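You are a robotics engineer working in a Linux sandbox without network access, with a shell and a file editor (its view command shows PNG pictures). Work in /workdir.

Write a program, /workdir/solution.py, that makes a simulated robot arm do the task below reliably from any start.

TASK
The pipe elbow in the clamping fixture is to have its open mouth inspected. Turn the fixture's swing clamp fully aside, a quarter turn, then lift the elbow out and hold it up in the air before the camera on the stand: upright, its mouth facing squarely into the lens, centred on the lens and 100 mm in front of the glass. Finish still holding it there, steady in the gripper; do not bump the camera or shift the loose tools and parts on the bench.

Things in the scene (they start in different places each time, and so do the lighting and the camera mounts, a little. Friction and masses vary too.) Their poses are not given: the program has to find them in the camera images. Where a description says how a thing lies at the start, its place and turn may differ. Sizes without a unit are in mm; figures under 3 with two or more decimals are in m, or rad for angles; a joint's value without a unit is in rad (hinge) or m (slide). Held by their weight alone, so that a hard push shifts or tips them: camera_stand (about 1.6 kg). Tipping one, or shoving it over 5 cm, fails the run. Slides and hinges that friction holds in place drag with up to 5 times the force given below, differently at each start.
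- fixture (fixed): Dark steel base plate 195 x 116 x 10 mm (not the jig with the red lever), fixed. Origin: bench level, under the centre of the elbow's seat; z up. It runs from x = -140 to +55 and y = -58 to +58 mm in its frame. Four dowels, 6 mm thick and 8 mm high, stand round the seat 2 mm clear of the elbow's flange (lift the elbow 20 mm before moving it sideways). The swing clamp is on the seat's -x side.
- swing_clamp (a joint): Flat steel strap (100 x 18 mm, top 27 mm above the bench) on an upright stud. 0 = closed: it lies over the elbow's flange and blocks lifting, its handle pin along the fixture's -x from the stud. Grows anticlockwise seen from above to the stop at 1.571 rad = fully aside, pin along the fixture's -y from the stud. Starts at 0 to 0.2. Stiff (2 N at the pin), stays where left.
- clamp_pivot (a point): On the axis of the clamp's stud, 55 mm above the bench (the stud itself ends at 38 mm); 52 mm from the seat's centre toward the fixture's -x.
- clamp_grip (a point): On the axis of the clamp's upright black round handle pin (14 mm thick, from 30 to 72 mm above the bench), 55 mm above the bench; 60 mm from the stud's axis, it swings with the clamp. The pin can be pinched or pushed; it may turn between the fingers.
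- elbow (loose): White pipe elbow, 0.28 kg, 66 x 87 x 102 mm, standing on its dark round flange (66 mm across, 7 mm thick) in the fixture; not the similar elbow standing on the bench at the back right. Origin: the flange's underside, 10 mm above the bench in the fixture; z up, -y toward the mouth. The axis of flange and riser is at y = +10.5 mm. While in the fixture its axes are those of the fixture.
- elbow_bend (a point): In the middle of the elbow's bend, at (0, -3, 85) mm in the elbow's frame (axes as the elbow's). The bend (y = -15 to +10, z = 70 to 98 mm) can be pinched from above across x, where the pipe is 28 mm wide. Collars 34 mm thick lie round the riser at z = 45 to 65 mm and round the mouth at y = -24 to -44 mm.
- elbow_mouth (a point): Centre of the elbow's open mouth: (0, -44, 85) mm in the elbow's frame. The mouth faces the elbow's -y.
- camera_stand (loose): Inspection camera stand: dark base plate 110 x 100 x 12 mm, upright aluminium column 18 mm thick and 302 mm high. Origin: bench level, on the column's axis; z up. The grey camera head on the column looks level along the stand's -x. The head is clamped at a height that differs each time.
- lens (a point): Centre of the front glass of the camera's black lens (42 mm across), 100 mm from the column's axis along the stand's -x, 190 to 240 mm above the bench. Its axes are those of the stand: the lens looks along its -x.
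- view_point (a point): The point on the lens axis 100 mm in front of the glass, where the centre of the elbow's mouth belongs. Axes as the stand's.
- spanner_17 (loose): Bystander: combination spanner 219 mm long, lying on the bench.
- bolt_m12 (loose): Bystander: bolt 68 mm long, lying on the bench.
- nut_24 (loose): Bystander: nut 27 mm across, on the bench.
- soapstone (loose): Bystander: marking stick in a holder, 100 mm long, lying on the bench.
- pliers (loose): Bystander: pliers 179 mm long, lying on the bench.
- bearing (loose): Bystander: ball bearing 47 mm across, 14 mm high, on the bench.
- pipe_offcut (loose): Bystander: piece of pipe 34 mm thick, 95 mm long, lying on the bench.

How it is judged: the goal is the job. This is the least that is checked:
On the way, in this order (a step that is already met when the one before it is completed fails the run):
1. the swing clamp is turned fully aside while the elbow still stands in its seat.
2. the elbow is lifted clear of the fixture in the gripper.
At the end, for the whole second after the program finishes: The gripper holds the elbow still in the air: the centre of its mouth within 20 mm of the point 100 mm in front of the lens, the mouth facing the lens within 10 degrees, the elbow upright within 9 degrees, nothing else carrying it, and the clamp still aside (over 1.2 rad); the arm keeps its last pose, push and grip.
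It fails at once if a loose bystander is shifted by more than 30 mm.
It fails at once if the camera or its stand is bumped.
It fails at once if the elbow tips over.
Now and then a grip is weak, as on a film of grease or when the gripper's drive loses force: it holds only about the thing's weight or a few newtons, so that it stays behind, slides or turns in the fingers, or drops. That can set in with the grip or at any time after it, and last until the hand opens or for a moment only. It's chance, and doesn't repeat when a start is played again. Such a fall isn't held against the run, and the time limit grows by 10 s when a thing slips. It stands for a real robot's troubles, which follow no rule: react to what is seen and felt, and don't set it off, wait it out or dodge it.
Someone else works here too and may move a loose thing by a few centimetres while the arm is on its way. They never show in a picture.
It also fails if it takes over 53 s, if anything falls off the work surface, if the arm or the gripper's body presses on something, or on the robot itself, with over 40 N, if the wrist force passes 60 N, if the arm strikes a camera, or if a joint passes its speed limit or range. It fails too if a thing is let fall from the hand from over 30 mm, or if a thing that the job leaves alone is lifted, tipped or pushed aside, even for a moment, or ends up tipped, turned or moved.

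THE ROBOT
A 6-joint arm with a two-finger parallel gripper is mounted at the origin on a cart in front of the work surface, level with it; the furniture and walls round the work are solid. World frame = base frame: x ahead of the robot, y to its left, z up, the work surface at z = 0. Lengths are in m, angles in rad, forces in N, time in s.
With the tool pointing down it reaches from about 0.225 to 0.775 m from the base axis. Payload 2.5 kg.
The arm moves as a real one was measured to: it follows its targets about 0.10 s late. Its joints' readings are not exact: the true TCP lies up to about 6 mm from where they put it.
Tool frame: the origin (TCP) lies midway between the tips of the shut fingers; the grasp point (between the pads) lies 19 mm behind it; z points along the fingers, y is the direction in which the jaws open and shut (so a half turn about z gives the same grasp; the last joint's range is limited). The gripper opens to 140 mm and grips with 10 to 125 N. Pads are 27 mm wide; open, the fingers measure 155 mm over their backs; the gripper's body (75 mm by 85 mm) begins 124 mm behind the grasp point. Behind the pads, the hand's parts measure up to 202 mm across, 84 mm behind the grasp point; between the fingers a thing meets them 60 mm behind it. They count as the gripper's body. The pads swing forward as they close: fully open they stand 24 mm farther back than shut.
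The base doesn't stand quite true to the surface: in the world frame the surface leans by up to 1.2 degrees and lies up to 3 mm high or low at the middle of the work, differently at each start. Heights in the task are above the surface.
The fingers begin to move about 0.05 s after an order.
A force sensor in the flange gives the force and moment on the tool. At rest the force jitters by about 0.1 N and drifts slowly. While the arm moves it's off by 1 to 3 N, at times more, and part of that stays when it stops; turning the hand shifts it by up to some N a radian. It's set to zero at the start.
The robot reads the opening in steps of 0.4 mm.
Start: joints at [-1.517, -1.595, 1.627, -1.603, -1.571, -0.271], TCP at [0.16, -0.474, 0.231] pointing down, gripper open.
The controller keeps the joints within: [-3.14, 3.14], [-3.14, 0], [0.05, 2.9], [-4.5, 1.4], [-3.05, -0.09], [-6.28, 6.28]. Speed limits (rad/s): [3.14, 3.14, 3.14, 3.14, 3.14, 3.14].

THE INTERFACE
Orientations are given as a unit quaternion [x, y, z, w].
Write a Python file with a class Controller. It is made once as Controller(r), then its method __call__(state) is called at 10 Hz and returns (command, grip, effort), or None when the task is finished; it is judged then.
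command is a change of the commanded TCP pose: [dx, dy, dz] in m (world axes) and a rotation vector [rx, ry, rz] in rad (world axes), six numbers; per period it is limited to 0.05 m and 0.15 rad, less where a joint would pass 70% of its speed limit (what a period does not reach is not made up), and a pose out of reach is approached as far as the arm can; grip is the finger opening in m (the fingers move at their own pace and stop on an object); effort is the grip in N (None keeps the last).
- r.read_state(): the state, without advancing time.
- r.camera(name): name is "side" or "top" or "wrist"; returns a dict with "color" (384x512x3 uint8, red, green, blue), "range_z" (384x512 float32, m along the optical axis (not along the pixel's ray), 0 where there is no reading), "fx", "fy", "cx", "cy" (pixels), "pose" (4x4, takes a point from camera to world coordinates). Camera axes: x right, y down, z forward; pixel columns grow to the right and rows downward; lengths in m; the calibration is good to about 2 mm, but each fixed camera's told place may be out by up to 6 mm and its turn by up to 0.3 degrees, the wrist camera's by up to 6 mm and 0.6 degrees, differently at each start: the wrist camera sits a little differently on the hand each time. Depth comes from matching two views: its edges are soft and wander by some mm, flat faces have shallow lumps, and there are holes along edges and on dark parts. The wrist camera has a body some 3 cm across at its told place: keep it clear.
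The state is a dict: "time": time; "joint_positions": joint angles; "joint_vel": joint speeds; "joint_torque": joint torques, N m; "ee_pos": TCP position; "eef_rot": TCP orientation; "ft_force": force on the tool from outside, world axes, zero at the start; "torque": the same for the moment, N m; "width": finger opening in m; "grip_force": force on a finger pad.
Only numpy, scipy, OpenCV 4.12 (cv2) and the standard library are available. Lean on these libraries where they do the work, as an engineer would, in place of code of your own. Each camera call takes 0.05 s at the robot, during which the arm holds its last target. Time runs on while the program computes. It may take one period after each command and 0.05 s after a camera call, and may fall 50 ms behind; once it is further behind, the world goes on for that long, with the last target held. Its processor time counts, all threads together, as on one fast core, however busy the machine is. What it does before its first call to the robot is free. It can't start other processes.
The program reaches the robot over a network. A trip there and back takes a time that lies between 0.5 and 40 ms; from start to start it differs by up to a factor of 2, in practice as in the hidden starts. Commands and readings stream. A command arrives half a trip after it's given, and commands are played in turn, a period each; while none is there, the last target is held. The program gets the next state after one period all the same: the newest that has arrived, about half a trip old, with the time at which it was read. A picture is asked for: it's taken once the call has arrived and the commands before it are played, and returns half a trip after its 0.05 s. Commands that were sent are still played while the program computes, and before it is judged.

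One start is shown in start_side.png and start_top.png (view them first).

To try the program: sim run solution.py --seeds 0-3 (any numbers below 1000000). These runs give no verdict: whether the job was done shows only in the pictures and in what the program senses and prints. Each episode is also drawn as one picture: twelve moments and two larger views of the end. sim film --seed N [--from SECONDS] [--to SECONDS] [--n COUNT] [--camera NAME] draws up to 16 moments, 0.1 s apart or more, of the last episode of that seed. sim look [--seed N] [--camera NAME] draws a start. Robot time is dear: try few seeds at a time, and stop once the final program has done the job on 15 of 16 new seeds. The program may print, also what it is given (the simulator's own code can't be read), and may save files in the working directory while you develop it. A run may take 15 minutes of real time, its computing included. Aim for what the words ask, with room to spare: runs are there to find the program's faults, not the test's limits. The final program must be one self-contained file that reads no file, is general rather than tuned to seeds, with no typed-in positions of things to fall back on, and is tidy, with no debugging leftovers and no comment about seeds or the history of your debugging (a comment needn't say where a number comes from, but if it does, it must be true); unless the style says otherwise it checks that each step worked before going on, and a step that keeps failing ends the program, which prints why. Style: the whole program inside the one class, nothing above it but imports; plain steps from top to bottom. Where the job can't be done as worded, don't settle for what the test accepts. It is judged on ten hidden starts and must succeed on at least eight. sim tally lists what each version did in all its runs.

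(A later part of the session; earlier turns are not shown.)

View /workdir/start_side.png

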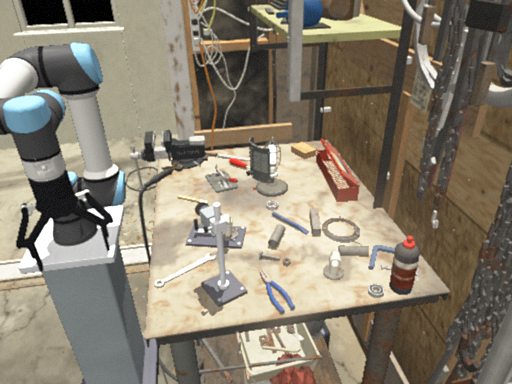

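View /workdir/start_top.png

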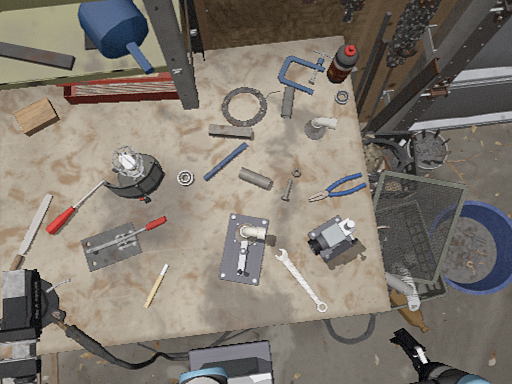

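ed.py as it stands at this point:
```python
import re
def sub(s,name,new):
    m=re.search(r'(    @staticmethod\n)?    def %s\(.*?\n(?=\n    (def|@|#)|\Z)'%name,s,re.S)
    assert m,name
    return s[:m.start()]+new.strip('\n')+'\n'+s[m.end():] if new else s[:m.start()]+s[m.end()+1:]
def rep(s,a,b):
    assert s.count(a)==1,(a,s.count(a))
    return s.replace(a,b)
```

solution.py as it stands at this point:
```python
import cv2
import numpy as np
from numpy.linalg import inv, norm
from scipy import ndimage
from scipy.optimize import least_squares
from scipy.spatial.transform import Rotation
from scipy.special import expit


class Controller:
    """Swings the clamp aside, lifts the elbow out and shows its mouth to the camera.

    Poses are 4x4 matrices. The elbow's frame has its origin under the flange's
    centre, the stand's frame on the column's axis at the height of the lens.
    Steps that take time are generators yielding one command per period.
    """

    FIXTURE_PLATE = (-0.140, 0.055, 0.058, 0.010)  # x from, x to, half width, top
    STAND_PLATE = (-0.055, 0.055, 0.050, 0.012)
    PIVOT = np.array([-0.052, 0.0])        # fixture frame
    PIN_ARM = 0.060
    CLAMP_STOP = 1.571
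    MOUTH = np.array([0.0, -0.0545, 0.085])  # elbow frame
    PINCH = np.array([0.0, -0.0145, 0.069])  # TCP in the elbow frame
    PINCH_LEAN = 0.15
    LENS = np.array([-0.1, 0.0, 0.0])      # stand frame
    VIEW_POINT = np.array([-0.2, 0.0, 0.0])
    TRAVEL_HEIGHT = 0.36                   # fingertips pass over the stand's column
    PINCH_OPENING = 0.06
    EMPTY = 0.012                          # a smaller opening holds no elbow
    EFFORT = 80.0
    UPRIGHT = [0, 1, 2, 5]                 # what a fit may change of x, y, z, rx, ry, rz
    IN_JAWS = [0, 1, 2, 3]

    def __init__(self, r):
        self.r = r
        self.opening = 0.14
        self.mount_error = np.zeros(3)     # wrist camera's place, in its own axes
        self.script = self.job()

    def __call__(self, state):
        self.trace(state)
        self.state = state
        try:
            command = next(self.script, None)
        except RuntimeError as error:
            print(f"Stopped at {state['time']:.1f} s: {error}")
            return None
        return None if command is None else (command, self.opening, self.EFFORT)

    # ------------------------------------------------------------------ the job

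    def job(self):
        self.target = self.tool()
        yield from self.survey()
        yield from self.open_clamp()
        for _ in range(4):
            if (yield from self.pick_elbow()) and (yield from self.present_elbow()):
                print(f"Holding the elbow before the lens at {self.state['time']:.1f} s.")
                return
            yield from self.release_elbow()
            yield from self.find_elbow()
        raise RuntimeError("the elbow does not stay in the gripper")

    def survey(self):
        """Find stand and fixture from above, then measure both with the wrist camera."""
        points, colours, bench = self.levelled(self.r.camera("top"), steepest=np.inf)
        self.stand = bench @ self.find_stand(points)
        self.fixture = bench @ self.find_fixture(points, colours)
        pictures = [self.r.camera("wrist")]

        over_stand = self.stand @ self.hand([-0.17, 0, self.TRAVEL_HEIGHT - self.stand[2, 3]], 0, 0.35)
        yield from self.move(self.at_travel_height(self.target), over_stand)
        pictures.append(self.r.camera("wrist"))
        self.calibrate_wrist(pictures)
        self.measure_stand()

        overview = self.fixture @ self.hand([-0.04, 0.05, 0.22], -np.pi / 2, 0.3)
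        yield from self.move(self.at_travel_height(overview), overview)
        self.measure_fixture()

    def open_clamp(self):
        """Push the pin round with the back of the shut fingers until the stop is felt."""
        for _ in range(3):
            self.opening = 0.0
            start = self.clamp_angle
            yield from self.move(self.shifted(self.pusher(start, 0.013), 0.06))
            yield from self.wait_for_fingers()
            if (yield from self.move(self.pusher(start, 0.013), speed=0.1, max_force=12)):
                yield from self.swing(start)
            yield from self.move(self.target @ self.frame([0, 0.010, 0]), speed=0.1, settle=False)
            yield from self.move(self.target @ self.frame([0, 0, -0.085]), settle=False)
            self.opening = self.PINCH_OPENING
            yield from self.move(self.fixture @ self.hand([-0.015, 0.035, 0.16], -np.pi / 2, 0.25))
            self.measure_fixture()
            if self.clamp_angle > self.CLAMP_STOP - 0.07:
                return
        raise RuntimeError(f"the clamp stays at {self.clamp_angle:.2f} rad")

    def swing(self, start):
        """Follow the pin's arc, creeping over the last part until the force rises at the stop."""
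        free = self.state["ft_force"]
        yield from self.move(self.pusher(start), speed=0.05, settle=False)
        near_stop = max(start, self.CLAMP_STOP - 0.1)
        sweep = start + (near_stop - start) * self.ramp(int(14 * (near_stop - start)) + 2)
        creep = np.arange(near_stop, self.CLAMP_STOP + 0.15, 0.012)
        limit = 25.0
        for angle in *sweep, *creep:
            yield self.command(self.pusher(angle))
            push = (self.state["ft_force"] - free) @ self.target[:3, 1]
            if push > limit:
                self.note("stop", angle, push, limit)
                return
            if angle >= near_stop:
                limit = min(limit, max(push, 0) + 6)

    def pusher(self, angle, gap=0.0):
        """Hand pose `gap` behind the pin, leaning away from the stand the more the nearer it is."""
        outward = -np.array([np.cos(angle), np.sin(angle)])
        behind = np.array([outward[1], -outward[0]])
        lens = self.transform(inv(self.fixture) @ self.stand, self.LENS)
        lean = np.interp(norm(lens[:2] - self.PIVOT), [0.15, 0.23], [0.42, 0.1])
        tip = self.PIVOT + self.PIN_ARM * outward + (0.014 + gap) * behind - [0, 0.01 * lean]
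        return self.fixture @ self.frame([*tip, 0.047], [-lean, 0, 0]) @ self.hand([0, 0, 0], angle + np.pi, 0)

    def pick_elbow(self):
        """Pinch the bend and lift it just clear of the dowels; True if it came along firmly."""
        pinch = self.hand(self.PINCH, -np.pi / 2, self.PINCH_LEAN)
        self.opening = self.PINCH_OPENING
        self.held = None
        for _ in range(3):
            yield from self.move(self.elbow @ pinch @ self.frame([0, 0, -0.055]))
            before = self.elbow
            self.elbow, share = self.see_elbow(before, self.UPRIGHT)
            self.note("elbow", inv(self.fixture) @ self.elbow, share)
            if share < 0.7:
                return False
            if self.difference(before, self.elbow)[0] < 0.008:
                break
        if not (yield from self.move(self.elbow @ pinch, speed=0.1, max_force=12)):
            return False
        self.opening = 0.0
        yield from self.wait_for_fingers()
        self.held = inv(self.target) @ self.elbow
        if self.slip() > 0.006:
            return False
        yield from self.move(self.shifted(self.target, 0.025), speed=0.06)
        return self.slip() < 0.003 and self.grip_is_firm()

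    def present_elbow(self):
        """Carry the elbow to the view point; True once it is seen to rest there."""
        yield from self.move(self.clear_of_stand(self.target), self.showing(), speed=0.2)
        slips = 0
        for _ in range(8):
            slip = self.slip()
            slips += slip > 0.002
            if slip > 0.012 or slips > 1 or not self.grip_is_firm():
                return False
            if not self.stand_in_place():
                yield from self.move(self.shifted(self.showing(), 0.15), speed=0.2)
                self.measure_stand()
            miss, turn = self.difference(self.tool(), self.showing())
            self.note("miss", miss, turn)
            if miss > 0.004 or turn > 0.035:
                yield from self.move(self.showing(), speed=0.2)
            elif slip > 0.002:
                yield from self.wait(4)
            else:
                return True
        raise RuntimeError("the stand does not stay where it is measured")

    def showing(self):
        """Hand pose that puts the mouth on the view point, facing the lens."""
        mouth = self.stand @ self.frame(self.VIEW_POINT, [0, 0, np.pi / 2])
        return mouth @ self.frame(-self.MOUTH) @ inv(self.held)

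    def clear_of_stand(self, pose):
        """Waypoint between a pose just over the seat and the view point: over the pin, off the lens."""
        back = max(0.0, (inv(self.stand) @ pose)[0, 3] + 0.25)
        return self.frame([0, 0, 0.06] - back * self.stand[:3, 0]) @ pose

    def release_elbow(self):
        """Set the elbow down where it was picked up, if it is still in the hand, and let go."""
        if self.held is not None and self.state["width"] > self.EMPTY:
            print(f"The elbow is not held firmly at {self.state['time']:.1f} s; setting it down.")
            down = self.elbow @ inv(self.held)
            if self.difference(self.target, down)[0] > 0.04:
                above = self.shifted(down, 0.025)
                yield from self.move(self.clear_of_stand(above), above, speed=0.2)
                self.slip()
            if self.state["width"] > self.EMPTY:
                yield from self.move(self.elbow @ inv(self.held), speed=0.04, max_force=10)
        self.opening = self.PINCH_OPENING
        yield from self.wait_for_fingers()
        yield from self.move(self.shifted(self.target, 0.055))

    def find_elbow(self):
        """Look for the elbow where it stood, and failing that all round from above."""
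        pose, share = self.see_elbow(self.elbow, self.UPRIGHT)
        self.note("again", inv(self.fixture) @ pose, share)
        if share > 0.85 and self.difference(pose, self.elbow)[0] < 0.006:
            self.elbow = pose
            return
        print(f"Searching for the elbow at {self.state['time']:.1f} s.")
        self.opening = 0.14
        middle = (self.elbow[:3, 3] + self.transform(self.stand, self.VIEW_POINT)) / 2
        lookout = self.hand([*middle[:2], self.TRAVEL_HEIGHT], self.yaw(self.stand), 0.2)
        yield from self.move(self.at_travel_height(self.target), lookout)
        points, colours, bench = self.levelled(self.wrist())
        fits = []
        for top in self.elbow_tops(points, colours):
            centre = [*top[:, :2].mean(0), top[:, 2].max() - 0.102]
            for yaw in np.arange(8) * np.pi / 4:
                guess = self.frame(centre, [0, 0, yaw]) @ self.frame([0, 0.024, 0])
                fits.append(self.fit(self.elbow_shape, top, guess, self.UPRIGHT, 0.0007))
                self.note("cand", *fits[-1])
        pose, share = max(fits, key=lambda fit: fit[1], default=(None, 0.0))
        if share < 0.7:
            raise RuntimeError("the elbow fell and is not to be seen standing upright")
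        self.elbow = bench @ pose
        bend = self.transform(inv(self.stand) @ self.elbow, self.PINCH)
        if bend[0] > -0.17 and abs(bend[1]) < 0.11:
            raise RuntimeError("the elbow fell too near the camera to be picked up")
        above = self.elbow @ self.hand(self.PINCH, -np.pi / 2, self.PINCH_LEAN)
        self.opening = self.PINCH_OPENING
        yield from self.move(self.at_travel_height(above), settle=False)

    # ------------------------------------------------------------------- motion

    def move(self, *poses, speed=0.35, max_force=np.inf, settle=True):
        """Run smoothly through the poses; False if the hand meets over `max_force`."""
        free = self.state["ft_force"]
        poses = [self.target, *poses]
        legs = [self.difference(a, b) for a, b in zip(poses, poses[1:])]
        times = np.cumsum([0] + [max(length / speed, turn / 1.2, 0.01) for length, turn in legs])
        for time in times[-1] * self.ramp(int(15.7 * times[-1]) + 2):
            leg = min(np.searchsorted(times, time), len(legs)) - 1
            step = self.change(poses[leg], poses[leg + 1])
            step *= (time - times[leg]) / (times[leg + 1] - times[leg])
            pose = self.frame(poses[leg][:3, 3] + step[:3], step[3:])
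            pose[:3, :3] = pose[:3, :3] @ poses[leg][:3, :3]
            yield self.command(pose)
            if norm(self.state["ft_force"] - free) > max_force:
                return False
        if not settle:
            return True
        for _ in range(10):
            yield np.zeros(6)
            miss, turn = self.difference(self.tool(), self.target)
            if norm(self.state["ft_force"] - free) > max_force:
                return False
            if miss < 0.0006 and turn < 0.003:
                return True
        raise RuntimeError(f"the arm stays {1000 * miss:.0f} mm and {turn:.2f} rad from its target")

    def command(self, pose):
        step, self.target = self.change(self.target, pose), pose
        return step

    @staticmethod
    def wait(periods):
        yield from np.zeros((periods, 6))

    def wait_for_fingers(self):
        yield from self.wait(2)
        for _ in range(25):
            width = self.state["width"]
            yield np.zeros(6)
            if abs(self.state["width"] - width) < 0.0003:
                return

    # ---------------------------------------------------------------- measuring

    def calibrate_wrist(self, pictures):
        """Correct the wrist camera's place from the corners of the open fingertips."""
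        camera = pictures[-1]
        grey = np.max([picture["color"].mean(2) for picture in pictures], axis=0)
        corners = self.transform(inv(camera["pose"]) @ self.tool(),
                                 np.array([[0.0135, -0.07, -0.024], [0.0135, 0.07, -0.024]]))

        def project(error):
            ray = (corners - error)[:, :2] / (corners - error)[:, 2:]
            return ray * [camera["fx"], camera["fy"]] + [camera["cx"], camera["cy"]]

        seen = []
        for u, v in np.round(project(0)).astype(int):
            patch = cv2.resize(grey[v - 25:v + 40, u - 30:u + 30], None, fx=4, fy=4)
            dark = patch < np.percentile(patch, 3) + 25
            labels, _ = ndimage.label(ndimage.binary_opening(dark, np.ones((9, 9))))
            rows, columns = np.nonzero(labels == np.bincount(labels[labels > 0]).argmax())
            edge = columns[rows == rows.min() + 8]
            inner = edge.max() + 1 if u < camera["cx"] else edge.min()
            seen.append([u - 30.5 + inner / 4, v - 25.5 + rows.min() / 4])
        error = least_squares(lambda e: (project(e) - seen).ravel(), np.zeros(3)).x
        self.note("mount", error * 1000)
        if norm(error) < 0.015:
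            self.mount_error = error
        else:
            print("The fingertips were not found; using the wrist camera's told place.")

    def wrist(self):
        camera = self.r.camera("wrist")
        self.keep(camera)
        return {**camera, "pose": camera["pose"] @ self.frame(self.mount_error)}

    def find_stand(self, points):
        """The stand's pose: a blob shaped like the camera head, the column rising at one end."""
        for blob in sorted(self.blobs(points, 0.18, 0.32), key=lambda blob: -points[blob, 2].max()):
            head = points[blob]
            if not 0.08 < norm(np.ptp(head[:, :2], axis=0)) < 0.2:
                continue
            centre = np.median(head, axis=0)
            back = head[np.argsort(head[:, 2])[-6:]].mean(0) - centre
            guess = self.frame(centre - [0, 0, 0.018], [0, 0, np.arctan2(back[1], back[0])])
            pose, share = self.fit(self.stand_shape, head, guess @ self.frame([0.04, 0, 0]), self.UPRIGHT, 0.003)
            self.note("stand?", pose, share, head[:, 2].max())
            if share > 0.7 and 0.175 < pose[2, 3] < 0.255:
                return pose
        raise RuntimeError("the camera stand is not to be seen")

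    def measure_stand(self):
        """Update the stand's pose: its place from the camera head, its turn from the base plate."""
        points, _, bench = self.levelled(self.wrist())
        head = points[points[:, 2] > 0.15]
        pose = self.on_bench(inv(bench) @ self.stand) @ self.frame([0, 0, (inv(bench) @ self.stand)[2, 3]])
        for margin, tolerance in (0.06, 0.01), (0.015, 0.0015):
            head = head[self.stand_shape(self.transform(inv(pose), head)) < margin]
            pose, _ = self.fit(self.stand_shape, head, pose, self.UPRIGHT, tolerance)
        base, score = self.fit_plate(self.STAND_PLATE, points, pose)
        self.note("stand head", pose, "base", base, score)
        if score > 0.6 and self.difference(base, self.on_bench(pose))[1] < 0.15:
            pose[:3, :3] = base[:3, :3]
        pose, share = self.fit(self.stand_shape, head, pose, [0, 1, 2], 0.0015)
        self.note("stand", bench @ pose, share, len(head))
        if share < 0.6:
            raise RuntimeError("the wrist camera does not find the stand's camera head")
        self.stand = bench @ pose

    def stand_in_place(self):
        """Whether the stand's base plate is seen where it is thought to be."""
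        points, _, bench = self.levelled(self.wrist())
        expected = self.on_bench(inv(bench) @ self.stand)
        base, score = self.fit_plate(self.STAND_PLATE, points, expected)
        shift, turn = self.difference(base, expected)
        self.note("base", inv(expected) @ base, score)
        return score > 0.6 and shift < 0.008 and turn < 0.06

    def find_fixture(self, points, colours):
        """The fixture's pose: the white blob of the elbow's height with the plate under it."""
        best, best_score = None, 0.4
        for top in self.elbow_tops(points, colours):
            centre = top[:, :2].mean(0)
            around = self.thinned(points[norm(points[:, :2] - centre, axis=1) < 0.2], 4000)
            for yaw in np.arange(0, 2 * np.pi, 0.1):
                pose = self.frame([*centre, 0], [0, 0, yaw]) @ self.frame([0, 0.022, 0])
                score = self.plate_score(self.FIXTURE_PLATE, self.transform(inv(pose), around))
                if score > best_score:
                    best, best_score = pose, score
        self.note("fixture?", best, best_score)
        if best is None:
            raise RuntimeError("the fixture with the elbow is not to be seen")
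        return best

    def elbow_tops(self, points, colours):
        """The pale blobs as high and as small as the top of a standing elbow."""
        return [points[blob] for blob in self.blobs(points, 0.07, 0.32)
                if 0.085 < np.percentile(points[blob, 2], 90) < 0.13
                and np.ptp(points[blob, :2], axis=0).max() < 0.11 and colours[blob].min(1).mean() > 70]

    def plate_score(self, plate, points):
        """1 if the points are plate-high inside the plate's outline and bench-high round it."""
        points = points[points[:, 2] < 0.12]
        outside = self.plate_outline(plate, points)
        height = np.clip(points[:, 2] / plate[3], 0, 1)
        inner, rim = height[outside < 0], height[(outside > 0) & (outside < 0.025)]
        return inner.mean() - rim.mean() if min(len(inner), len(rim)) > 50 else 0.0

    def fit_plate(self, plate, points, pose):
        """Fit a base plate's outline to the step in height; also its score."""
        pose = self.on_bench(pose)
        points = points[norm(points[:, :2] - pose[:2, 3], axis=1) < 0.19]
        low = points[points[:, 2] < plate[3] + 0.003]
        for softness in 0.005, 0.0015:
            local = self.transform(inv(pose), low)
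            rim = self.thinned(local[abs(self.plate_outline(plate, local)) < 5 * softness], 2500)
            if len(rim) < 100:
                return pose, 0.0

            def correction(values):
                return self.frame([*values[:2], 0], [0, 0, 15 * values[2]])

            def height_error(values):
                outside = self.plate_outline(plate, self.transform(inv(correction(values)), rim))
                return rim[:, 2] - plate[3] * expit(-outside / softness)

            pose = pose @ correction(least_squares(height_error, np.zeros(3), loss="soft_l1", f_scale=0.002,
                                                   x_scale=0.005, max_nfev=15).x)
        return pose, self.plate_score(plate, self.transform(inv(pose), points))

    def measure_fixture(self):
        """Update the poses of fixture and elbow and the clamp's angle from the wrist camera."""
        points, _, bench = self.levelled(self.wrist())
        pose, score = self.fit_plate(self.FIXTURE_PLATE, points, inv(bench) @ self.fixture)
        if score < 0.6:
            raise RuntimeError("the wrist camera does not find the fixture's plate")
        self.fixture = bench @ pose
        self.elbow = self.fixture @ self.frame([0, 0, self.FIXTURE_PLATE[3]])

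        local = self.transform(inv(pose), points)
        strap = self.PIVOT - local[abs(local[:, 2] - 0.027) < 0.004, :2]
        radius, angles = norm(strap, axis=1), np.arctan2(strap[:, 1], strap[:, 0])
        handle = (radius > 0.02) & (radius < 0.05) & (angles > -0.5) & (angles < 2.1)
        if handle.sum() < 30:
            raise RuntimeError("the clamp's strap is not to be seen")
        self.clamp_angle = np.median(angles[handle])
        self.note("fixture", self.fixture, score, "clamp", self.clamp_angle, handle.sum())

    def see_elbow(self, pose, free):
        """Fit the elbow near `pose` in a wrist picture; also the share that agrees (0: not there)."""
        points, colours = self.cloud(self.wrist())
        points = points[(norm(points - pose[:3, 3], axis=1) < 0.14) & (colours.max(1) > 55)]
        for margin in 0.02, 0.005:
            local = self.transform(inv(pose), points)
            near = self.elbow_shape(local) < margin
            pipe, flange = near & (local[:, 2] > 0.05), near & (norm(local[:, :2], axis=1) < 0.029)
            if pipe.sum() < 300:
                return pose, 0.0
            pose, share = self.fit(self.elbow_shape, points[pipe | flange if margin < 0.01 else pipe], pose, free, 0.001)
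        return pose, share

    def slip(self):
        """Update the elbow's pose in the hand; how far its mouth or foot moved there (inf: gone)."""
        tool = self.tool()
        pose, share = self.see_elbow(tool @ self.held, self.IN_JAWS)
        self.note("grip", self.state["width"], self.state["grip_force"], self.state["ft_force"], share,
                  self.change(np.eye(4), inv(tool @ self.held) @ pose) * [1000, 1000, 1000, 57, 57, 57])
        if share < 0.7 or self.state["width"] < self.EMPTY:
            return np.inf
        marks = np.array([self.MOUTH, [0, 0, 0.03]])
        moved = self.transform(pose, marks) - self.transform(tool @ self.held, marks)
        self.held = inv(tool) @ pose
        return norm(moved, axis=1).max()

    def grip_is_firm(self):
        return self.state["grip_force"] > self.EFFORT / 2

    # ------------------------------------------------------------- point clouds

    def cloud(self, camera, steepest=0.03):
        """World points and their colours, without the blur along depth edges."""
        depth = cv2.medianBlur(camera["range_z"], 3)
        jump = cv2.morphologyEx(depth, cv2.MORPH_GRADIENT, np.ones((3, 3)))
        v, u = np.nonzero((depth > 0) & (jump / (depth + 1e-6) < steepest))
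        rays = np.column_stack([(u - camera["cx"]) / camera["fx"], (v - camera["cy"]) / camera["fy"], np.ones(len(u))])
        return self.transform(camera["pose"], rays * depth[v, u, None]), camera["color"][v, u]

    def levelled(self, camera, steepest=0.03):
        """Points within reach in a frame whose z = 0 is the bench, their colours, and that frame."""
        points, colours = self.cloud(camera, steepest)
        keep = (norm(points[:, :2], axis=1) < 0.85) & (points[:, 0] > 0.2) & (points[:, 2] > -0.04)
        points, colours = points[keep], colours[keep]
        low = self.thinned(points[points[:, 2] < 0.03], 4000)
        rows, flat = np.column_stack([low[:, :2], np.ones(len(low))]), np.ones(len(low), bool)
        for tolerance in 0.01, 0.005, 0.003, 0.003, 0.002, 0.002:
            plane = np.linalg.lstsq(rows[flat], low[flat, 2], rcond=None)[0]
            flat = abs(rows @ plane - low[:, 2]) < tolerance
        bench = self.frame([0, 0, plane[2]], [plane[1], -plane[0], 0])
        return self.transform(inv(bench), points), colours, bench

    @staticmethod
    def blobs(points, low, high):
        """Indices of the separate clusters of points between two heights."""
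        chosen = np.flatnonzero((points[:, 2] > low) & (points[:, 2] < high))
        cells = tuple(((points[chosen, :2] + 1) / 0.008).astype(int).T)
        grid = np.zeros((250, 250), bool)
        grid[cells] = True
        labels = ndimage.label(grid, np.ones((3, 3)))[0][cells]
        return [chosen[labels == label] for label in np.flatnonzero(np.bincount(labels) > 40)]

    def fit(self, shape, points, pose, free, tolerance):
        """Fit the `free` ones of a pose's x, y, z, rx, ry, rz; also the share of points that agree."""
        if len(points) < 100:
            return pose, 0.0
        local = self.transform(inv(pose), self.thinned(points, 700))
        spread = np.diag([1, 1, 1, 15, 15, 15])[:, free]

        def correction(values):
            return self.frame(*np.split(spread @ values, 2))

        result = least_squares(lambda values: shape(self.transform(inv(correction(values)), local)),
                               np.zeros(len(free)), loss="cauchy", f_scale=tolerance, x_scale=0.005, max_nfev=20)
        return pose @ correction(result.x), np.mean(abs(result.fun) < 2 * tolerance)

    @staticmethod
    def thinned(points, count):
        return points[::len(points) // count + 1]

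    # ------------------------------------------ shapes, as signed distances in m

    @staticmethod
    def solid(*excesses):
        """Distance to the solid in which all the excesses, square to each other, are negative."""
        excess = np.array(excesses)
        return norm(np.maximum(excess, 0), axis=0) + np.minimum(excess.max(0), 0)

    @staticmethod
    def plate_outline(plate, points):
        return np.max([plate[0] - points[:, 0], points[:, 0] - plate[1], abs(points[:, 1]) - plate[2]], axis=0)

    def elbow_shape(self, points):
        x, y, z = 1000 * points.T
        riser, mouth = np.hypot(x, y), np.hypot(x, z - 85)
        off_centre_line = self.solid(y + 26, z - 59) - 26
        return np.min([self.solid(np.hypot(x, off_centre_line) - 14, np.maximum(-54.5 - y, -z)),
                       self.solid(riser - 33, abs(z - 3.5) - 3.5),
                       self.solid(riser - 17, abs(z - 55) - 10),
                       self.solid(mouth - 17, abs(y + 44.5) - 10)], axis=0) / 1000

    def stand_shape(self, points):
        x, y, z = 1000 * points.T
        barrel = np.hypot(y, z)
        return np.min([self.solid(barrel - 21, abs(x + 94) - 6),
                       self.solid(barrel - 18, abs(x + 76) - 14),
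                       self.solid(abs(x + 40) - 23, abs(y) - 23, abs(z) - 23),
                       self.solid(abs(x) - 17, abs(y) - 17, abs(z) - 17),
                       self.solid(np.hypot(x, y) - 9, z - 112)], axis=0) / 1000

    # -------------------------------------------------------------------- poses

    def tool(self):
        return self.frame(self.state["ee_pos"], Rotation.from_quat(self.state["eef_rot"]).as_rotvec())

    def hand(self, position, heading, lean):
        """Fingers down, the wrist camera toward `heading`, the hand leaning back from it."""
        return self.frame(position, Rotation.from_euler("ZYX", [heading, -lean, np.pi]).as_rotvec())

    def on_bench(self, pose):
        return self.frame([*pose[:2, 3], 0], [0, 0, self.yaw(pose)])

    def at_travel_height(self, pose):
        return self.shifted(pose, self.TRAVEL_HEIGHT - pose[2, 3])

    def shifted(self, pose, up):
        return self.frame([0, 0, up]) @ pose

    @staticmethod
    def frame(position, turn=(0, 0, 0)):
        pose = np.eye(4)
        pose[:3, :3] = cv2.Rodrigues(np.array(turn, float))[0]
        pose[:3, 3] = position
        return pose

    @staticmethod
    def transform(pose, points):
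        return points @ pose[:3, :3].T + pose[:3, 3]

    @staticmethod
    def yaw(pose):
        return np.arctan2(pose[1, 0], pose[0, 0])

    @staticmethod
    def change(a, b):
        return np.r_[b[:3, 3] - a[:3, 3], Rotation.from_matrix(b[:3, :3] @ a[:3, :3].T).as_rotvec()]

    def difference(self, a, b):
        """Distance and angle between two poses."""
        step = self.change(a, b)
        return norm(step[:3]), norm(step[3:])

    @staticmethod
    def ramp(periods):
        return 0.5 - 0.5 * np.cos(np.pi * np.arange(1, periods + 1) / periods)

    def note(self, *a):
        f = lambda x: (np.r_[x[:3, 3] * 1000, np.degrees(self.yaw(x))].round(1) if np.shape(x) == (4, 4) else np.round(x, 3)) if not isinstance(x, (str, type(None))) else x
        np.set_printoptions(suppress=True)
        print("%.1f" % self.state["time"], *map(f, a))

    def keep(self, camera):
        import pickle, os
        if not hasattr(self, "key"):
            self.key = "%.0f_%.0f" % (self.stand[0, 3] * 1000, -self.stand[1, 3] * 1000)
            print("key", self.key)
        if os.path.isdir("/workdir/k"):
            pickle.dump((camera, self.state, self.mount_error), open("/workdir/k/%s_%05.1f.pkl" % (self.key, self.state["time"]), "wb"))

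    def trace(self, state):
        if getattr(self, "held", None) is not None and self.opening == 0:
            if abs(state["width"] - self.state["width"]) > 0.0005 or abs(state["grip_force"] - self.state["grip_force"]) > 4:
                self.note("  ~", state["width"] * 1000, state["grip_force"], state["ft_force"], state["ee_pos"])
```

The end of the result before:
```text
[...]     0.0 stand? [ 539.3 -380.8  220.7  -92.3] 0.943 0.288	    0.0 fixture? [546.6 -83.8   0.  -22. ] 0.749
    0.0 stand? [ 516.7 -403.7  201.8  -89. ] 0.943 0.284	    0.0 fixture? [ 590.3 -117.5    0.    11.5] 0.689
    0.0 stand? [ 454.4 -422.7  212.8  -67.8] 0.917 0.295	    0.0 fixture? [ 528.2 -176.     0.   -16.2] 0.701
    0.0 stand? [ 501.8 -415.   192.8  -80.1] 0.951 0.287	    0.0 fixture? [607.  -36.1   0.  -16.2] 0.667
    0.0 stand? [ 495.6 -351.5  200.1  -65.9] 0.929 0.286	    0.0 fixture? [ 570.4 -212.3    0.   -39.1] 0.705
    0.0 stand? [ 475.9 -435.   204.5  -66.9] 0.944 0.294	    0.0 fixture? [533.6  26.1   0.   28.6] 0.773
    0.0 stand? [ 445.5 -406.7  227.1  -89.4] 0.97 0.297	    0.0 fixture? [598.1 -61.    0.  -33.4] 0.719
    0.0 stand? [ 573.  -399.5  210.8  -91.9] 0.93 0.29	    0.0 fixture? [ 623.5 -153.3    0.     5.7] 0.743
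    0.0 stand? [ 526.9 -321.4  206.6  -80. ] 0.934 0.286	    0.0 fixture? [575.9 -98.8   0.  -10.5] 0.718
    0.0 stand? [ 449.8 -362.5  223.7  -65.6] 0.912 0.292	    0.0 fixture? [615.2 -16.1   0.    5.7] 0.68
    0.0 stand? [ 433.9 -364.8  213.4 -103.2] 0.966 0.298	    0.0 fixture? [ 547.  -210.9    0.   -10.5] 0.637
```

```bash
cd /workdir; cat > clr2.py <<'E'
import numpy as np,pickle,glob
from numpy.linalg import inv,norm
from scipy.spatial import cKDTree
from solution import Controller
c=Controller(None);c.note=lambda*a:None
def hand(w):
    p=[];b=24*(w/140)**2
    for z,hy,hx in[(-b,w/2+8,13.5),(-20-b,w/2+8,13.5),(-40-b,w/2+8,13.5),(-65-b,w/2+12,13.5),(-80-b,w/2+33,19),(-120,max(48,w/3+46),19),(-150,62,20),(-143,42,37),(-180,63,37),(-220,42,42),(-260,42,42),(-300,42,42)]:
        p+=[(a*hx,b_*hy,z) for a in(-1,0,1) for b_ in(-1,-.5,0,.5,1)]
    p+=[(81+a,-14+b,-224+d) for a in(-16,16) for b in(-16,16) for d in(-16,16)]
    return np.array(p)/1000
EL=np.array([(33*np.cos(a),33*np.sin(a),0) for a in np.arange(12)*np.pi/6]+[(17*np.cos(a),-54.5,85+17*np.sin(a)) for a in np.arange(8)*np.pi/4])/1000
def path(*T):
    for a,b in zip(T,T[1:]):
        for f in np.linspace(0,1,8):
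            s=c.change(a,b)*f;p=c.frame(a[:3,3]+s[:3],s[3:]);p[:3,:3]=p[:3,:3]@a[:3,:3];yield p
res={}
for f in sorted(glob.glob('d/t_*')):
    cam,w,c.state=pickle.load(open(f,'rb'));P,col,b=c.levelled(cam,np.inf)
    c.stand=c.find_stand(P);c.fixture=c.find_fixture(P,col);P,col,b=c.levelled(cam)
    L=c.transform(inv(c.fixture),P);S=c.transform(inv(c.stand),P)
    tree=cKDTree(P[(P[:,2]>.03)&(P[:,2]<.26)&(c.plate_outline(c.FIXTURE_PLATE,L)>.025)&(norm(S[:,:2]+[.04,0],axis=1)>.1)])
    c.elbow=c.fixture@c.frame([0,0,.01]);pinch=c.hand(c.PINCH,-np.pi/2,c.PINCH_LEAN);c.held=inv(pinch)
    def d(n,Ts,pts,el=True):
        q=np.vstack([c.transform(T,pts) for T in Ts]);l=c.transform(inv(c.fixture),q)
        pin=c.solid(norm(l[:,:2]-[-.052,-.06],axis=1)-.007,l[:,2]-.072).min()
        res.setdefault(n,[]).append([c.stand_shape(c.transform(inv(c.stand),q)).min(),tree.query(q)[0].min(),c.elbow_shape(c.transform(inv(c.elbow),q)).min() if el else pin])
    os_=c.stand@c.hand([-.17,0,.36-c.stand[2,3]],0,.35);ov=c.fixture@c.hand([-0.04,0.05,0.22],-np.pi/2,.3)
    d('survey',path(c.at_travel_height(c.tool()),os_,c.at_travel_height(ov),ov),hand(140))
    up=c.shifted(c.pusher(0,.013),.06)
    d('to pin open',list(path(ov,up))[:4],hand(110));d('to pin',path(ov,up,c.pusher(0,.013)),hand(0))
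    d('push',[c.pusher(a) for a in np.linspace(0,1.6,9)],hand(0))
    r=c.pusher(1.6,.01);r2=r@c.frame([0,0,-.085]);look=c.fixture@c.hand([-0.015,0.035,0.16],-np.pi/2,.25)
    d('retreat',path(r,r2),hand(0));e=c.elbow@pinch
    d('look',path(r2,look,e@c.frame([0,0,-.055])),hand(60));d('pinch',[e],hand(60),False)
    l=c.shifted(e,.025);T=list(path(l,c.clear_of_stand(l),c.showing()))
    d('carry hand',T,hand(28),False);d('carry elbow',[t@c.held for t in T],EL,False)
for n,v in res.items():
    v=np.sort(np.array(v),0)[:3]*1000;print('%-12s stand'%n,v[:,0].round(),'clutter',v[:,1].round(),'elbow/pin',v[:,2].round())
E
python3 clr2.py
```

```text
survey       stand [58. 68. 80.] clutter [49. 61. 66.] elbow/pin [151. 151. 151.]
to pin open  stand [75. 91. 95.] clutter [50. 69. 70.] elbow/pin [88. 88. 88.]
to pin       stand [ 97. 119. 131.] clutter [41. 59. 73.] elbow/pin [74. 74. 74.]
push         stand [31. 50. 58.] clutter [48. 71. 82.] elbow/pin [23. 23. 23.]
retreat      stand [31. 52. 59.] clutter [ 93. 118. 121.] elbow/pin [31. 31. 31.]
look         stand [53. 72. 77.] clutter [23. 41. 56.] elbow/pin [31. 31. 31.]
pinch        stand [47. 66. 72.] clutter [15. 56. 59.] elbow/pin [32. 32. 32.]
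carry hand   stand [53. 68. 76.] clutter [33. 66. 74.] elbow/pin [51. 51. 51.]
carry elbow  stand [67. 67. 84.] clutter [52. 57. 57.] elbow/pin [26. 27. 27.]
```

```bash
cd /workdir; sed -i 's/PINCH_OPENING = 0.06/PINCH_OPENING = 0.054/' solution.py
cat > conv.py <<'E'
import pickle,glob,numpy as np
from solution import Controller
rng=np.random.default_rng(0)
class R:
    def camera(s,n): return s.c
for f,xy in[(sorted(glob.glob('k/436_398*'))[0],(444.3,-399.6,220.7,-78.8)),(sorted(glob.glob('k/426_383*'))[0],(427,-381.3,190.6,-76.7))]:
    r=R();c=Controller(r);r.c,c.state,c.mount_error=pickle.load(open(f,'rb'));c.note=c.keep=lambda*a:None
    T=c.frame(np.array(xy[:3])/1000,[0,0,np.radians(xy[3])]);o=[]
    for i in range(24):
        a=i*np.pi/6;d=.035 if i<12 else .06
        c.stand=T@c.frame([d*np.cos(a),d*np.sin(a),0],[0,0,rng.uniform(-.3,.3)])
        try:c.measure_stand();m,t=c.difference(c.stand,T);o.append('%.0f/%.1f'%(m*1000,np.degrees(c.yaw(c.stand)-c.yaw(T))))
        except RuntimeError:o.append('X')
    print(o)
E
python3 conv.py
(sed 's/^class Controller/class Base/' solution.py; cat <<'E'

class Controller(Base):
    n = 0
    def present_elbow(self):
        ok = yield from Base.present_elbow(self)
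        self.n += 1
        if self.n == 1:
            spot = self.fixture @ self.frame([-0.105, 0.02, 0.0105], [0, 0, 1.2])
            down = spot @ inv(self.held)
            yield from self.move(self.shifted(down, 0.1))
            yield from self.move(down, speed=0.08, max_force=10)
            self.held = None
            return False
        return ok
E
) > dev1.py;  sim run dev1.py --seeds 12-13 | grep -v "stand?\|fixture?\|stand head"
```

```text
['0/0.0', '0/0.0', '0/0.0', '0/0.0', '0/0.0', '0/0.0', '0/0.0', '0/0.0', '0/0.0', '0/0.0', '0/0.0', '0/0.0', '0/0.0', '0/0.0', '0/0.0', '0/0.0', '0/0.0', '0/0.0', '0/0.0', '0/0.0', '0/0.0', '0/0.0', '0/0.0', '0/0.0']
['0/-0.0', '0/-0.0', '0/-0.0', '0/-0.0', '0/-0.0', '0/-0.0', '0/-0.0', '0/-0.0', '0/-0.0', '0/-0.0', '0/-0.0', '0/-0.0', '0/-0.0', '0/-0.0', '0/-0.0', '0/-0.0', '0/-0.0', '0/-0.0', '0/-0.0', '0/-0.0', '0/-0.0', '1/-0.0', '0/-0.0', '0/0.0']
seed 12: ran (35.76 s, 0.09 s of it while the program computed)
  peaks (forces smoothed over 0.04 s; joint_speed as a share of its limit): {'wrist_N': 24.29, 'joint_speed': 0.36}
  printed:
    3.4 mount [ 2.091 -0.543  6.208]
    key 582_376
    3.4 stand [ 579.9 -381.4  197.6  -96.4] 0.967 3028
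    5.3 fixture [ 530.  -119.6   -7.2  -27.5] 0.928 clamp 0.169 270
    12.8 stop 1.591 17.977 15.299
    14.4 fixture [ 530.  -119.8   -6.9  -27.5] 0.932 clamp 1.586 414
    15.1 elbow [-0.2  0.1 10.1 -0.4] 0.992
    16.7 grip 0.022 80.654 [-0.808  1.507  7.447] 0.997 [-0.324 -0.025 -0.823 -0.475  0.    -0.   ]
    17.7 grip 0.022 79.585 [-0.047  0.95  -2.395] 0.997 [-0.029 -0.48   0.167 -0.178 -0.     0.   ]
    19.3 grip 0.022 79.548 [-0.679  0.98  -2.622] 0.996 [ 0.14  -0.118 -0.257  0.023 -0.     0.   ]
    19.3 base [0.  2.5 0.  0.4] 0.886
    19.3 miss 0.001 0.001
    24.0 again [-0.2  0.1 10.1 -0.4] 0.0
    Searching for the elbow at 24.0 s.
    26.6 cand [442.1 -52.6   9.1  41.1] 0.947
    26.6 cand [442.2 -52.6   9.1  41. ] 0.947
    26.6 cand [442.2 -52.6   9.1  41. ] 0.947
    26.6 cand [ 477.3 -106.1   13.3 -164.9] 0.45
    26.6 cand [ 477.3 -105.9   13.4 -164.4] 0.452
    26.6 cand [ 491.2  -96.3   13.  -117.2] 0.532
    26.6 cand [ 491.2  -96.2   13.  -117.1] 0.534
    26.6 cand [442.1 -52.6   9.1  41.1] 0.947
    29.4 elbow [-105.6   20.4    9.    69.3] 0.992
    31.0 grip 0.022 81.251 [-0.724 -0.362  7.086] 0.997 [-0.333 -0.503 -0.7   -0.488 -0.     0.   ]
    32.0 grip 0.022 79.993 [-0.064 -0.776 -2.343] 0.991 [-0.074  0.18   0.243  0.049 -0.     0.   ]
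    34.3 grip 0.022 79.993 [-0.775  0.993 -2.426] 0.994 [ 0.131 -0.325 -0.5   -0.299  0.     0.   ]
    34.3 base [-0.2  2.2  0.   0.1] 0.895
    34.3 miss 0.001 0.005
    Holding the elbow before the lens at 34.3 s.
seed 13: ran (38.3 s, 0.12 s of it while the program computed)
  peaks (forces smoothed over 0.04 s; joint_speed as a share of its limit): {'wrist_N': 15.22, 'joint_speed': 0.37}
  printed:
    3.0 mount [-2.434 -1.356  4.404]
    key 485_431
    3.0 stand [ 481.8 -431.6  206.1  -95.5] 0.958 3089
    5.3 fixture [532.  -29.   -4.1  -6.7] 0.924 clamp 0.165 273
    13.0 stop 1.615 13.703 12.525
    14.6 fixture [532.9 -28.   -3.8  -6.4] 0.934 clamp 1.559 400
    15.3 elbow [-0.5 -0.4 10.   1.2] 0.997
    16.9 grip 0.022 80.022 [1.421 2.874 5.57 ] 0.981 [-0.142  0.507 -0.73  -0.113  0.    -0.   ]
    18.0 grip 0.022 79.174 [ 0.929  2.082 -3.752] 0.98 [ 0.136 -0.176  0.024 -0.092  0.    -0.   ]
    20.1 grip 0.022 79.171 [ 1.047  2.644 -3.974] 0.975 [ 0.029 -0.074  0.054  0.13  -0.     0.   ]
    20.1 base [-1.   0.2  0.  -2.6] 0.894
    20.1 miss 0.0 0.003
    25.4 again [-0.5 -0.4 10.   1.2] 0.0
    Searching for the elbow at 25.4 s.
    28.4 cand [425.4   4.4   9.4  59.9] 0.916
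    28.4 cand [425.4   4.4   9.4  59.9] 0.916
    28.4 cand [425.5   4.2   9.4  60.1] 0.908
    28.4 cand [425.4   4.4   9.4  59.9] 0.916
    28.4 cand [ 475.9  -33.2   13.  -138.1] 0.446
    28.4 cand [ 475.9  -33.2   13.  -138.1] 0.446
    28.4 cand [482.7 -18.1  13.4 -92.8] 0.387
    28.4 cand [483.1 -17.4  13.3 -90.8] 0.373
    31.6 elbow [-106.1   20.9    8.4   67.7] 0.995
    33.2 grip 0.022 79.818 [ 1.16  -1.354  5.147] 0.978 [-0.112  0.192 -1.01  -0.803 -0.    -0.   ]
    34.3 grip 0.022 78.972 [-0.051 -1.7   -4.077] 0.982 [ 0.001 -0.375 -0.185 -0.235 -0.     0.   ]
    36.8 grip 0.022 78.968 [ 0.993  2.582 -3.658] 0.981 [ 0.002 -0.015  0.043 -0.038 -0.    -0.   ]
    36.8 base [-1.2  0.4  0.  -2.6] 0.889
    36.8 miss 0.0 0.001
    Holding the elbow before the lens at 36.8 s.
seed 12 drawn, picture: /workdir/pics/film_55_12.png
seed 13 drawn, picture: /workdir/pics/film_55_13.png
2 run
```

```bash
cd /workdir; python3 - <<'E'
from ed import *
s=open('solution.py').read()
s=rep(s,"        slips = 0\n","        slips, confirmed = 0, False\n")
s=rep(s,'''            if not self.stand_in_place():
                yield from self.move(self.shifted(self.showing(), 0.15), speed=0.2)
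                self.measure_stand()
''','''            if not confirmed and not self.stand_in_place():
                yield from self.move(self.shifted(self.showing(), 0.15), speed=0.2)
                before = self.stand
                self.measure_stand()
                confirmed = self.difference(before, self.stand)[0] < 0.008
''')
s=rep(s,"turn < 0.06","turn < 0.09")
open('solution.py','w').write(s)
E
rm k/*; sim run solution.py --seeds 14-27 > log1.txt; grep -v "stand?\|fixture?\|stand head\|drawn\|mount\|printed\| fixture \[\| stand \[\|miss" log1.txt | cut -c1-220
```

```text
seed 14: ran (21.42 s)
  peaks (forces smoothed over 0.04 s; joint_speed as a share of its limit): {'wrist_N': 17.32, 'joint_speed': 0.33}
    key 477_320
    12.7 stop 1.591 10.582 8.584
    15.0 elbow [-0.6 -0.1 10.5  0.3] 0.997
    16.6 grip 0.022 84.049 [-0.011  0.007  6.17 ] 0.975 [-0.14  -0.181 -0.576 -0.441 -0.     0.   ]
    17.7 grip 0.022 82.634 [ 0.224  0.138 -3.25 ] 0.977 [ 0.021 -0.174  0.168  0.28  -0.     0.   ]
    19.9 grip 0.022 82.606 [ 0.355  0.359 -2.744] 0.981 [-0.106 -0.346 -0.185 -0.267 -0.     0.   ]
    19.9 base [0.3 1.4 0.  1.1] 0.906
    Holding the elbow before the lens at 19.9 s.
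seed 15: ran (21.22 s)
  peaks (forces smoothed over 0.04 s; joint_speed as a share of its limit): {'wrist_N': 18.86, 'joint_speed': 0.43}
    key 583_345
    13.0 stop 1.579 12.488 9.682
    15.3 elbow [ 0.9 -0.3 10.  -1. ] 0.99
    16.9 grip 0.022 80.504 [ 1.174 -1.324  6.061] 0.98 [-0.091 -1.682 -1.43  -1.166  0.    -0.   ]
    18.0 grip 0.022 79.525 [ 1.155 -0.73  -3.935] 0.978 [ 0.018  0.303  0.072  0.155 -0.    -0.   ]
    19.7 grip 0.022 79.467 [ 0.397  0.32  -3.644] 0.981 [0.119 0.056 0.27  0.371 0.    0.   ]
    19.7 base [2.5 1.2 0.  0.9] 0.897
    Holding the elbow before the lens at 19.7 s.
seed 16: ran (22.52 s)
  peaks (forces smoothed over 0.04 s; joint_speed as a share of its limit): {'wrist_N': 17.09, 'joint_speed': 0.36}
    key 457_433
    13.4 stop 1.603 7.857 7.834
    15.7 elbow [ 0.4 -0.6  9.9 -2.1] 0.99
    17.3 grip 0.022 80.186 [-2.193 -0.151  7.204] 0.987 [ 0.13  -0.534 -0.674  0.156  0.    -0.   ]
    18.4 grip 0.022 79.164 [-1.582 -0.337 -3.365] 0.977 [ 0.002  0.364 -0.097 -0.085 -0.    -0.   ]
    21.0 grip 0.022 79.171 [-1.649  0.267 -2.707] 0.984 [ 0.026 -0.62  -0.055 -0.271  0.    -0.   ]
    21.0 base [ 0.6  0.7  0.  -0.6] 0.905
    Holding the elbow before the lens at 21.0 s.
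seed 17: ran (21.62 s)
  peaks (forces smoothed over 0.04 s; joint_speed as a share of its limit): {'wrist_N': 25.27, 'joint_speed': 0.37}
    key 439_376
    12.9 stop 1.627 18.536 13.695
    15.2 elbow [-0.4  0.4 10.2  0.3] 0.995
    16.8 grip 0.022 80.091 [ 1.467 -0.01   5.256] 0.994 [ 0.026 -0.766 -0.93  -0.258 -0.     0.   ]
    17.9 grip 0.022 79.35 [ 0.577  0.085 -2.959] 1.0 [0.144 0.013 0.112 0.035 0.    0.   ]
    20.1 grip 0.022 79.356 [ 1.121 -0.018 -2.783] 0.998 [-0.283 -0.277 -0.264 -0.356  0.     0.   ]
    20.1 base [ 0.6  2.9  0.  -0. ] 0.906
    Holding the elbow before the lens at 20.1 s.
seed 18: ran (22.4 s)
  peaks (forces smoothed over 0.04 s; joint_speed as a share of its limit): {'wrist_N': 24.49, 'joint_speed': 0.52}
    key 443_385
    13.1 stop 1.615 21.209 16.882
    15.4 elbow [-0.2 -0.  10.1  0.5] 0.995
    17.0 grip 0.022 80.057 [2.068 1.497 6.543] 0.999 [-0.29   0.597 -0.608 -0.338  0.     0.   ]
    18.0 grip 0.022 79.158 [ 2.598  1.351 -3.002] 0.994 [-0.004 -0.371  0.129 -0.119  0.    -0.   ]
    18.1   ~ 25.326 21.584 [ 2.264  0.8   -2.311] [ 0.509 -0.111  0.099]
    18.2   ~ 21.168 84.989 [ 2.756  0.702 -3.992] [ 0.509 -0.11   0.103]
    20.3 grip 0.021 85.043 [ 0.794 -0.694 -3.003] 0.997 [-0.016  0.265 -7.063  0.438  0.    -0.   ]
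    20.3 base [0.6 1.8 0.  0.7] 0.912
    20.9 grip 0.021 85.033 [ 0.583 -0.791 -3.296] 0.997 [ 0.09  -0.1    0.348  0.308  0.    -0.   ]
    20.9 base [0.8 2.2 0.  1.2] 0.905
    Holding the elbow before the lens at 20.9 s.
seed 19: ran (21.1 s)
  peaks (forces smoothed over 0.04 s; joint_speed as a share of its limit): {'wrist_N': 21.96, 'joint_speed': 0.47}
    key 445_387
    12.6 stop 1.591 14.681 14.222
    14.9 elbow [-0.3 -0.   9.   0.4] 0.987
    16.5 grip 0.022 80.293 [ 0.112 -0.619  5.88 ] 0.997 [ 0.01   0.798 -0.925  0.119  0.    -0.   ]
    17.4 grip 0.022 79.399 [ 0.534 -0.524 -3.874] 0.991 [-0.023 -0.838 -0.543 -1.067 -0.     0.   ]
    19.6 grip 0.022 79.355 [ 0.781  0.202 -3.168] 0.989 [ 0.197  0.118 -0.03   0.275 -0.    -0.   ]
    19.6 base [-0.9  2.1  0.  -0.2] 0.903
    Holding the elbow before the lens at 19.6 s.
seed 20: ran (20.8 s)
  peaks (forces smoothed over 0.04 s; joint_speed as a share of its limit): {'wrist_N': 24.49, 'joint_speed': 0.35}
    key 520_365
    12.7 stop 1.591 21.641 20.089
    15.0 elbow [-0.5 -0.1  9.5  0.3] 0.991
    16.6 grip 0.022 80.359 [2.388 0.724 4.621] 0.974 [ 0.037 -0.751 -1.326 -0.713  0.     0.   ]
    17.6 grip 0.022 79.471 [ 2.693  0.72  -4.829] 0.981 [-0.022 -0.079  0.231  0.385 -0.    -0.   ]
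    19.3 grip 0.022 79.466 [ 2.492  1.059 -4.39 ] 0.987 [-0.022  0.36   0.324  0.397 -0.     0.   ]
    19.3 base [ 1.9  1.8  0.  -0.1] 0.884
    Holding the elbow before the lens at 19.3 s.
seed 21: ran (21.19 s)
  peaks (forces smoothed over 0.04 s; joint_speed as a share of its limit): {'wrist_N': 22.99, 'joint_speed': 0.45}
    key 539_431
    12.5 stop 1.615 14.734 14.07
    14.8 elbow [ 0.1  0.7 10.4  0.2] 1.0
    16.4 grip 0.022 85.516 [ 1.422 -0.809  6.229] 0.999 [-0.03  -0.748 -0.798 -0.222 -0.     0.   ]
    17.4 grip 0.022 83.916 [ 0.422 -1.213 -4.454] 0.997 [ 0.109 -0.299 -0.052 -0.1   -0.    -0.   ]
    19.7 grip 0.022 83.881 [ 0.601 -0.032 -3.426] 0.994 [-0.092  0.275 -0.102 -0.15   0.     0.   ]
    19.7 base [-0.1  3.8  0.   1. ] 0.89
    Holding the elbow before the lens at 19.7 s.
seed 22: ran (20.62 s)
  peaks (forces smoothed over 0.04 s; joint_speed as a share of its limit): {'wrist_N': 23.79, 'joint_speed': 0.36}
    key 524_314
    12.5 stop 1.603 16.868 15.719
    14.8 elbow [ 0.6  0.8 10.2 -0.8] 0.995
    16.4 grip 0.022 90.311 [0.417 0.577 7.24 ] 1.0 [ 0.041 -0.146 -0.847 -0.345 -0.     0.   ]
    17.5 grip 0.022 88.073 [-0.502  0.275 -4.156] 1.0 [-0.171 -0.125  0.021  0.071  0.    -0.   ]
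    19.1 grip 0.022 87.974 [-0.144  0.181 -3.432] 0.998 [ 0.008 -0.389 -0.014 -0.167 -0.    -0.   ]
    19.1 base [-0.5  3.1  0.   0.2] 0.907
    Holding the elbow before the lens at 19.1 s.
seed 23: ran (24.07 s)
  peaks (forces smoothed over 0.04 s; joint_speed as a share of its limit): {'wrist_N': 26.76, 'joint_speed': 0.46}; upsets: ['camera_stand was moved 27 mm at 16.1 s']
    key 500_424
    12.7 stop 1.627 12.174 9.911
    15.0 elbow [ 0.2 -0.1 10.3 -0.5] 0.992
    16.6 grip 0.022 80.465 [-2.625 -6.344  7.137] 0.999 [ 0.049 -0.208 -0.995 -0.77  -0.    -0.   ]
    17.6 grip 0.022 79.414 [-2.04  -6.448 -4.074] 0.994 [ 0.032 -0.242 -0.116 -0.14   0.     0.   ]
    19.4 grip 0.022 79.361 [ 0.159 -3.005 -3.985] 0.988 [-0.123  0.221 -0.032 -0.074 -0.    -0.   ]
    19.4 base [-19.5  22.    0.    2.4] 0.817
    22.6 grip 0.022 79.353 [-0.281 -2.808 -3.755] 0.996 [ 0.169  0.264 -0.158  0.386  0.     0.   ]
    22.6 base [2.  1.1 0.  0.4] 0.895
    Holding the elbow before the lens at 22.6 s.
seed 24: ran (24.08 s)
  peaks (forces smoothed over 0.04 s; joint_speed as a share of its limit): {'wrist_N': 25.75, 'joint_speed': 0.35}; upsets: ['camera_stand was moved 35 mm at 6.6 s']
    key 591_338
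    12.4 stop 1.567 19.962 16.215
    14.7 elbow [-0.4 -0.3  9.7 -0.3] 0.987
    16.3 grip 0.022 80.565 [-0.557  0.058  4.754] 0.988 [ 0.119 -0.858 -1.543 -1.205 -0.    -0.   ]
    17.3 grip 0.022 79.831 [-0.109  0.368 -3.113] 0.992 [-0.071  0.188  0.252  0.036  0.    -0.   ]
    19.3 grip 0.022 79.797 [-0.329 -0.008 -2.714] 0.989 [-0.234  0.095 -0.053  0.141 -0.    -0.   ]
    19.3 base [  0.6 -34.1   0.   -1.2] 0.892
    22.6 grip 0.022 79.816 [-0.517  0.268 -2.961] 0.994 [ 0.051 -0.055 -0.532 -0.141  0.     0.   ]
    22.6 base [-0.1 -1.5  0.  -0.2] 0.872
    Holding the elbow before the lens at 22.6 s.
seed 25: ran (20.52 s)
  peaks (forces smoothed over 0.04 s; joint_speed as a share of its limit): {'wrist_N': 17.43, 'joint_speed': 0.36}
    key 545_329
    12.7 stop 1.567 10.753 10.106
    15.0 elbow [-0.1 -0.1 10.7 -0.6] 0.997
    16.6 grip 0.022 86.699 [-2.394  1.35  12.665] 0.997 [-0.562  0.293 -1.328 -0.613 -0.     0.   ]
    16.8   ~ 23.058 68.815 [-0.506 -0.613  1.841] [ 0.575 -0.089  0.074]
    16.9   ~ 23.058 64.647 [-0.12   0.197 -3.96 ] [ 0.575 -0.089  0.075]
    17.6 grip 0.023 64.66 [-0.515  0.052 -3.507] 0.998 [ 0.049 -0.45  -1.057 -0.298 -0.     0.   ]
    19.0 grip 0.023 67.295 [ 0.071  0.212 -3.437] 1.0 [-0.091  0.078 -0.037 -0.058  0.    -0.   ]
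    19.0 base [-0.4  1.9  0.  -0.1] 0.904
    Holding the elbow before the lens at 19.0 s.
seed 26: ran (21.42 s)
  peaks (forces smoothed over 0.04 s; joint_speed as a share of its limit): {'wrist_N': 22.75, 'joint_speed': 0.32}
    key 490_423
    12.4 stop 1.591 14.203 13.549
    14.7 elbow [-1.3 -0.4 10.5  1.8] 0.997
    16.3 grip 0.022 85.594 [0.768 0.195 5.826] 0.995 [-0.234 -0.478 -0.794 -0.412  0.    -0.   ]
    17.4 grip 0.022 84.084 [ 0.43  -0.077 -3.07 ] 1.0 [-0.093 -0.267  0.07   0.029 -0.    -0.   ]
    19.9 grip 0.022 84.069 [ 0.615 -0.008 -2.557] 0.994 [-0.07   0.294  0.043  0.044 -0.    -0.   ]
    19.9 base [ 0.6  0.5  0.  -0.6] 0.896
    Holding the elbow before the lens at 19.9 s.
seed 27: ran (26.8 s)
  peaks (forces smoothed over 0.04 s; joint_speed as a share of its limit): {'wrist_N': 24.25, 'joint_speed': 0.43}
    key 552_374
    13.1 stop 1.615 10.458 8.962
    15.4 elbow [ 0.3  0.7 10.2 -0.7] 0.989
    16.9 grip 0.022 79.904 [-1.299 -1.279  6.587] 0.995 [ 0.123 -1.056 -0.935 -0.584  0.    -0.   ]
    17.2   ~ 25.326 22.467 [-1.135 -0.854 -0.707] [0.541 0.005 0.079]
    17.3   ~ 21.168 85.062 [-0.933 -1.62  -2.435] [0.541 0.005 0.083]
    17.9 grip 0.021 84.936 [-1.11  -1.01  -2.589] 0.995 [-0.322 -0.124 -5.175  0.4    0.    -0.   ]
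    The elbow is not held firmly at 17.9 s; setting it down.
    20.0 again [ 0.6  1.3 10.2 -2.3] 0.997
    20.5 elbow [ 0.7  1.6 10.2 -2. ] 0.987
    22.1 grip 0.022 80.491 [-1.303 -1.299  6.955] 0.994 [ 0.136 -0.929 -0.825 -0.511 -0.     0.   ]
    23.0 grip 0.022 79.469 [-1.162 -1.409 -3.101] 0.994 [-0.014  0.104  0.229  0.092  0.    -0.   ]
    25.3 grip 0.022 79.434 [ 0.264  0.767 -2.41 ] 0.997 [-0.003 -0.321 -0.283 -0.233  0.     0.   ]
    25.3 base [-1.2  2.8  0.  -0.3] 0.904
    Holding the elbow before the lens at 25.3 s.
14 run
```

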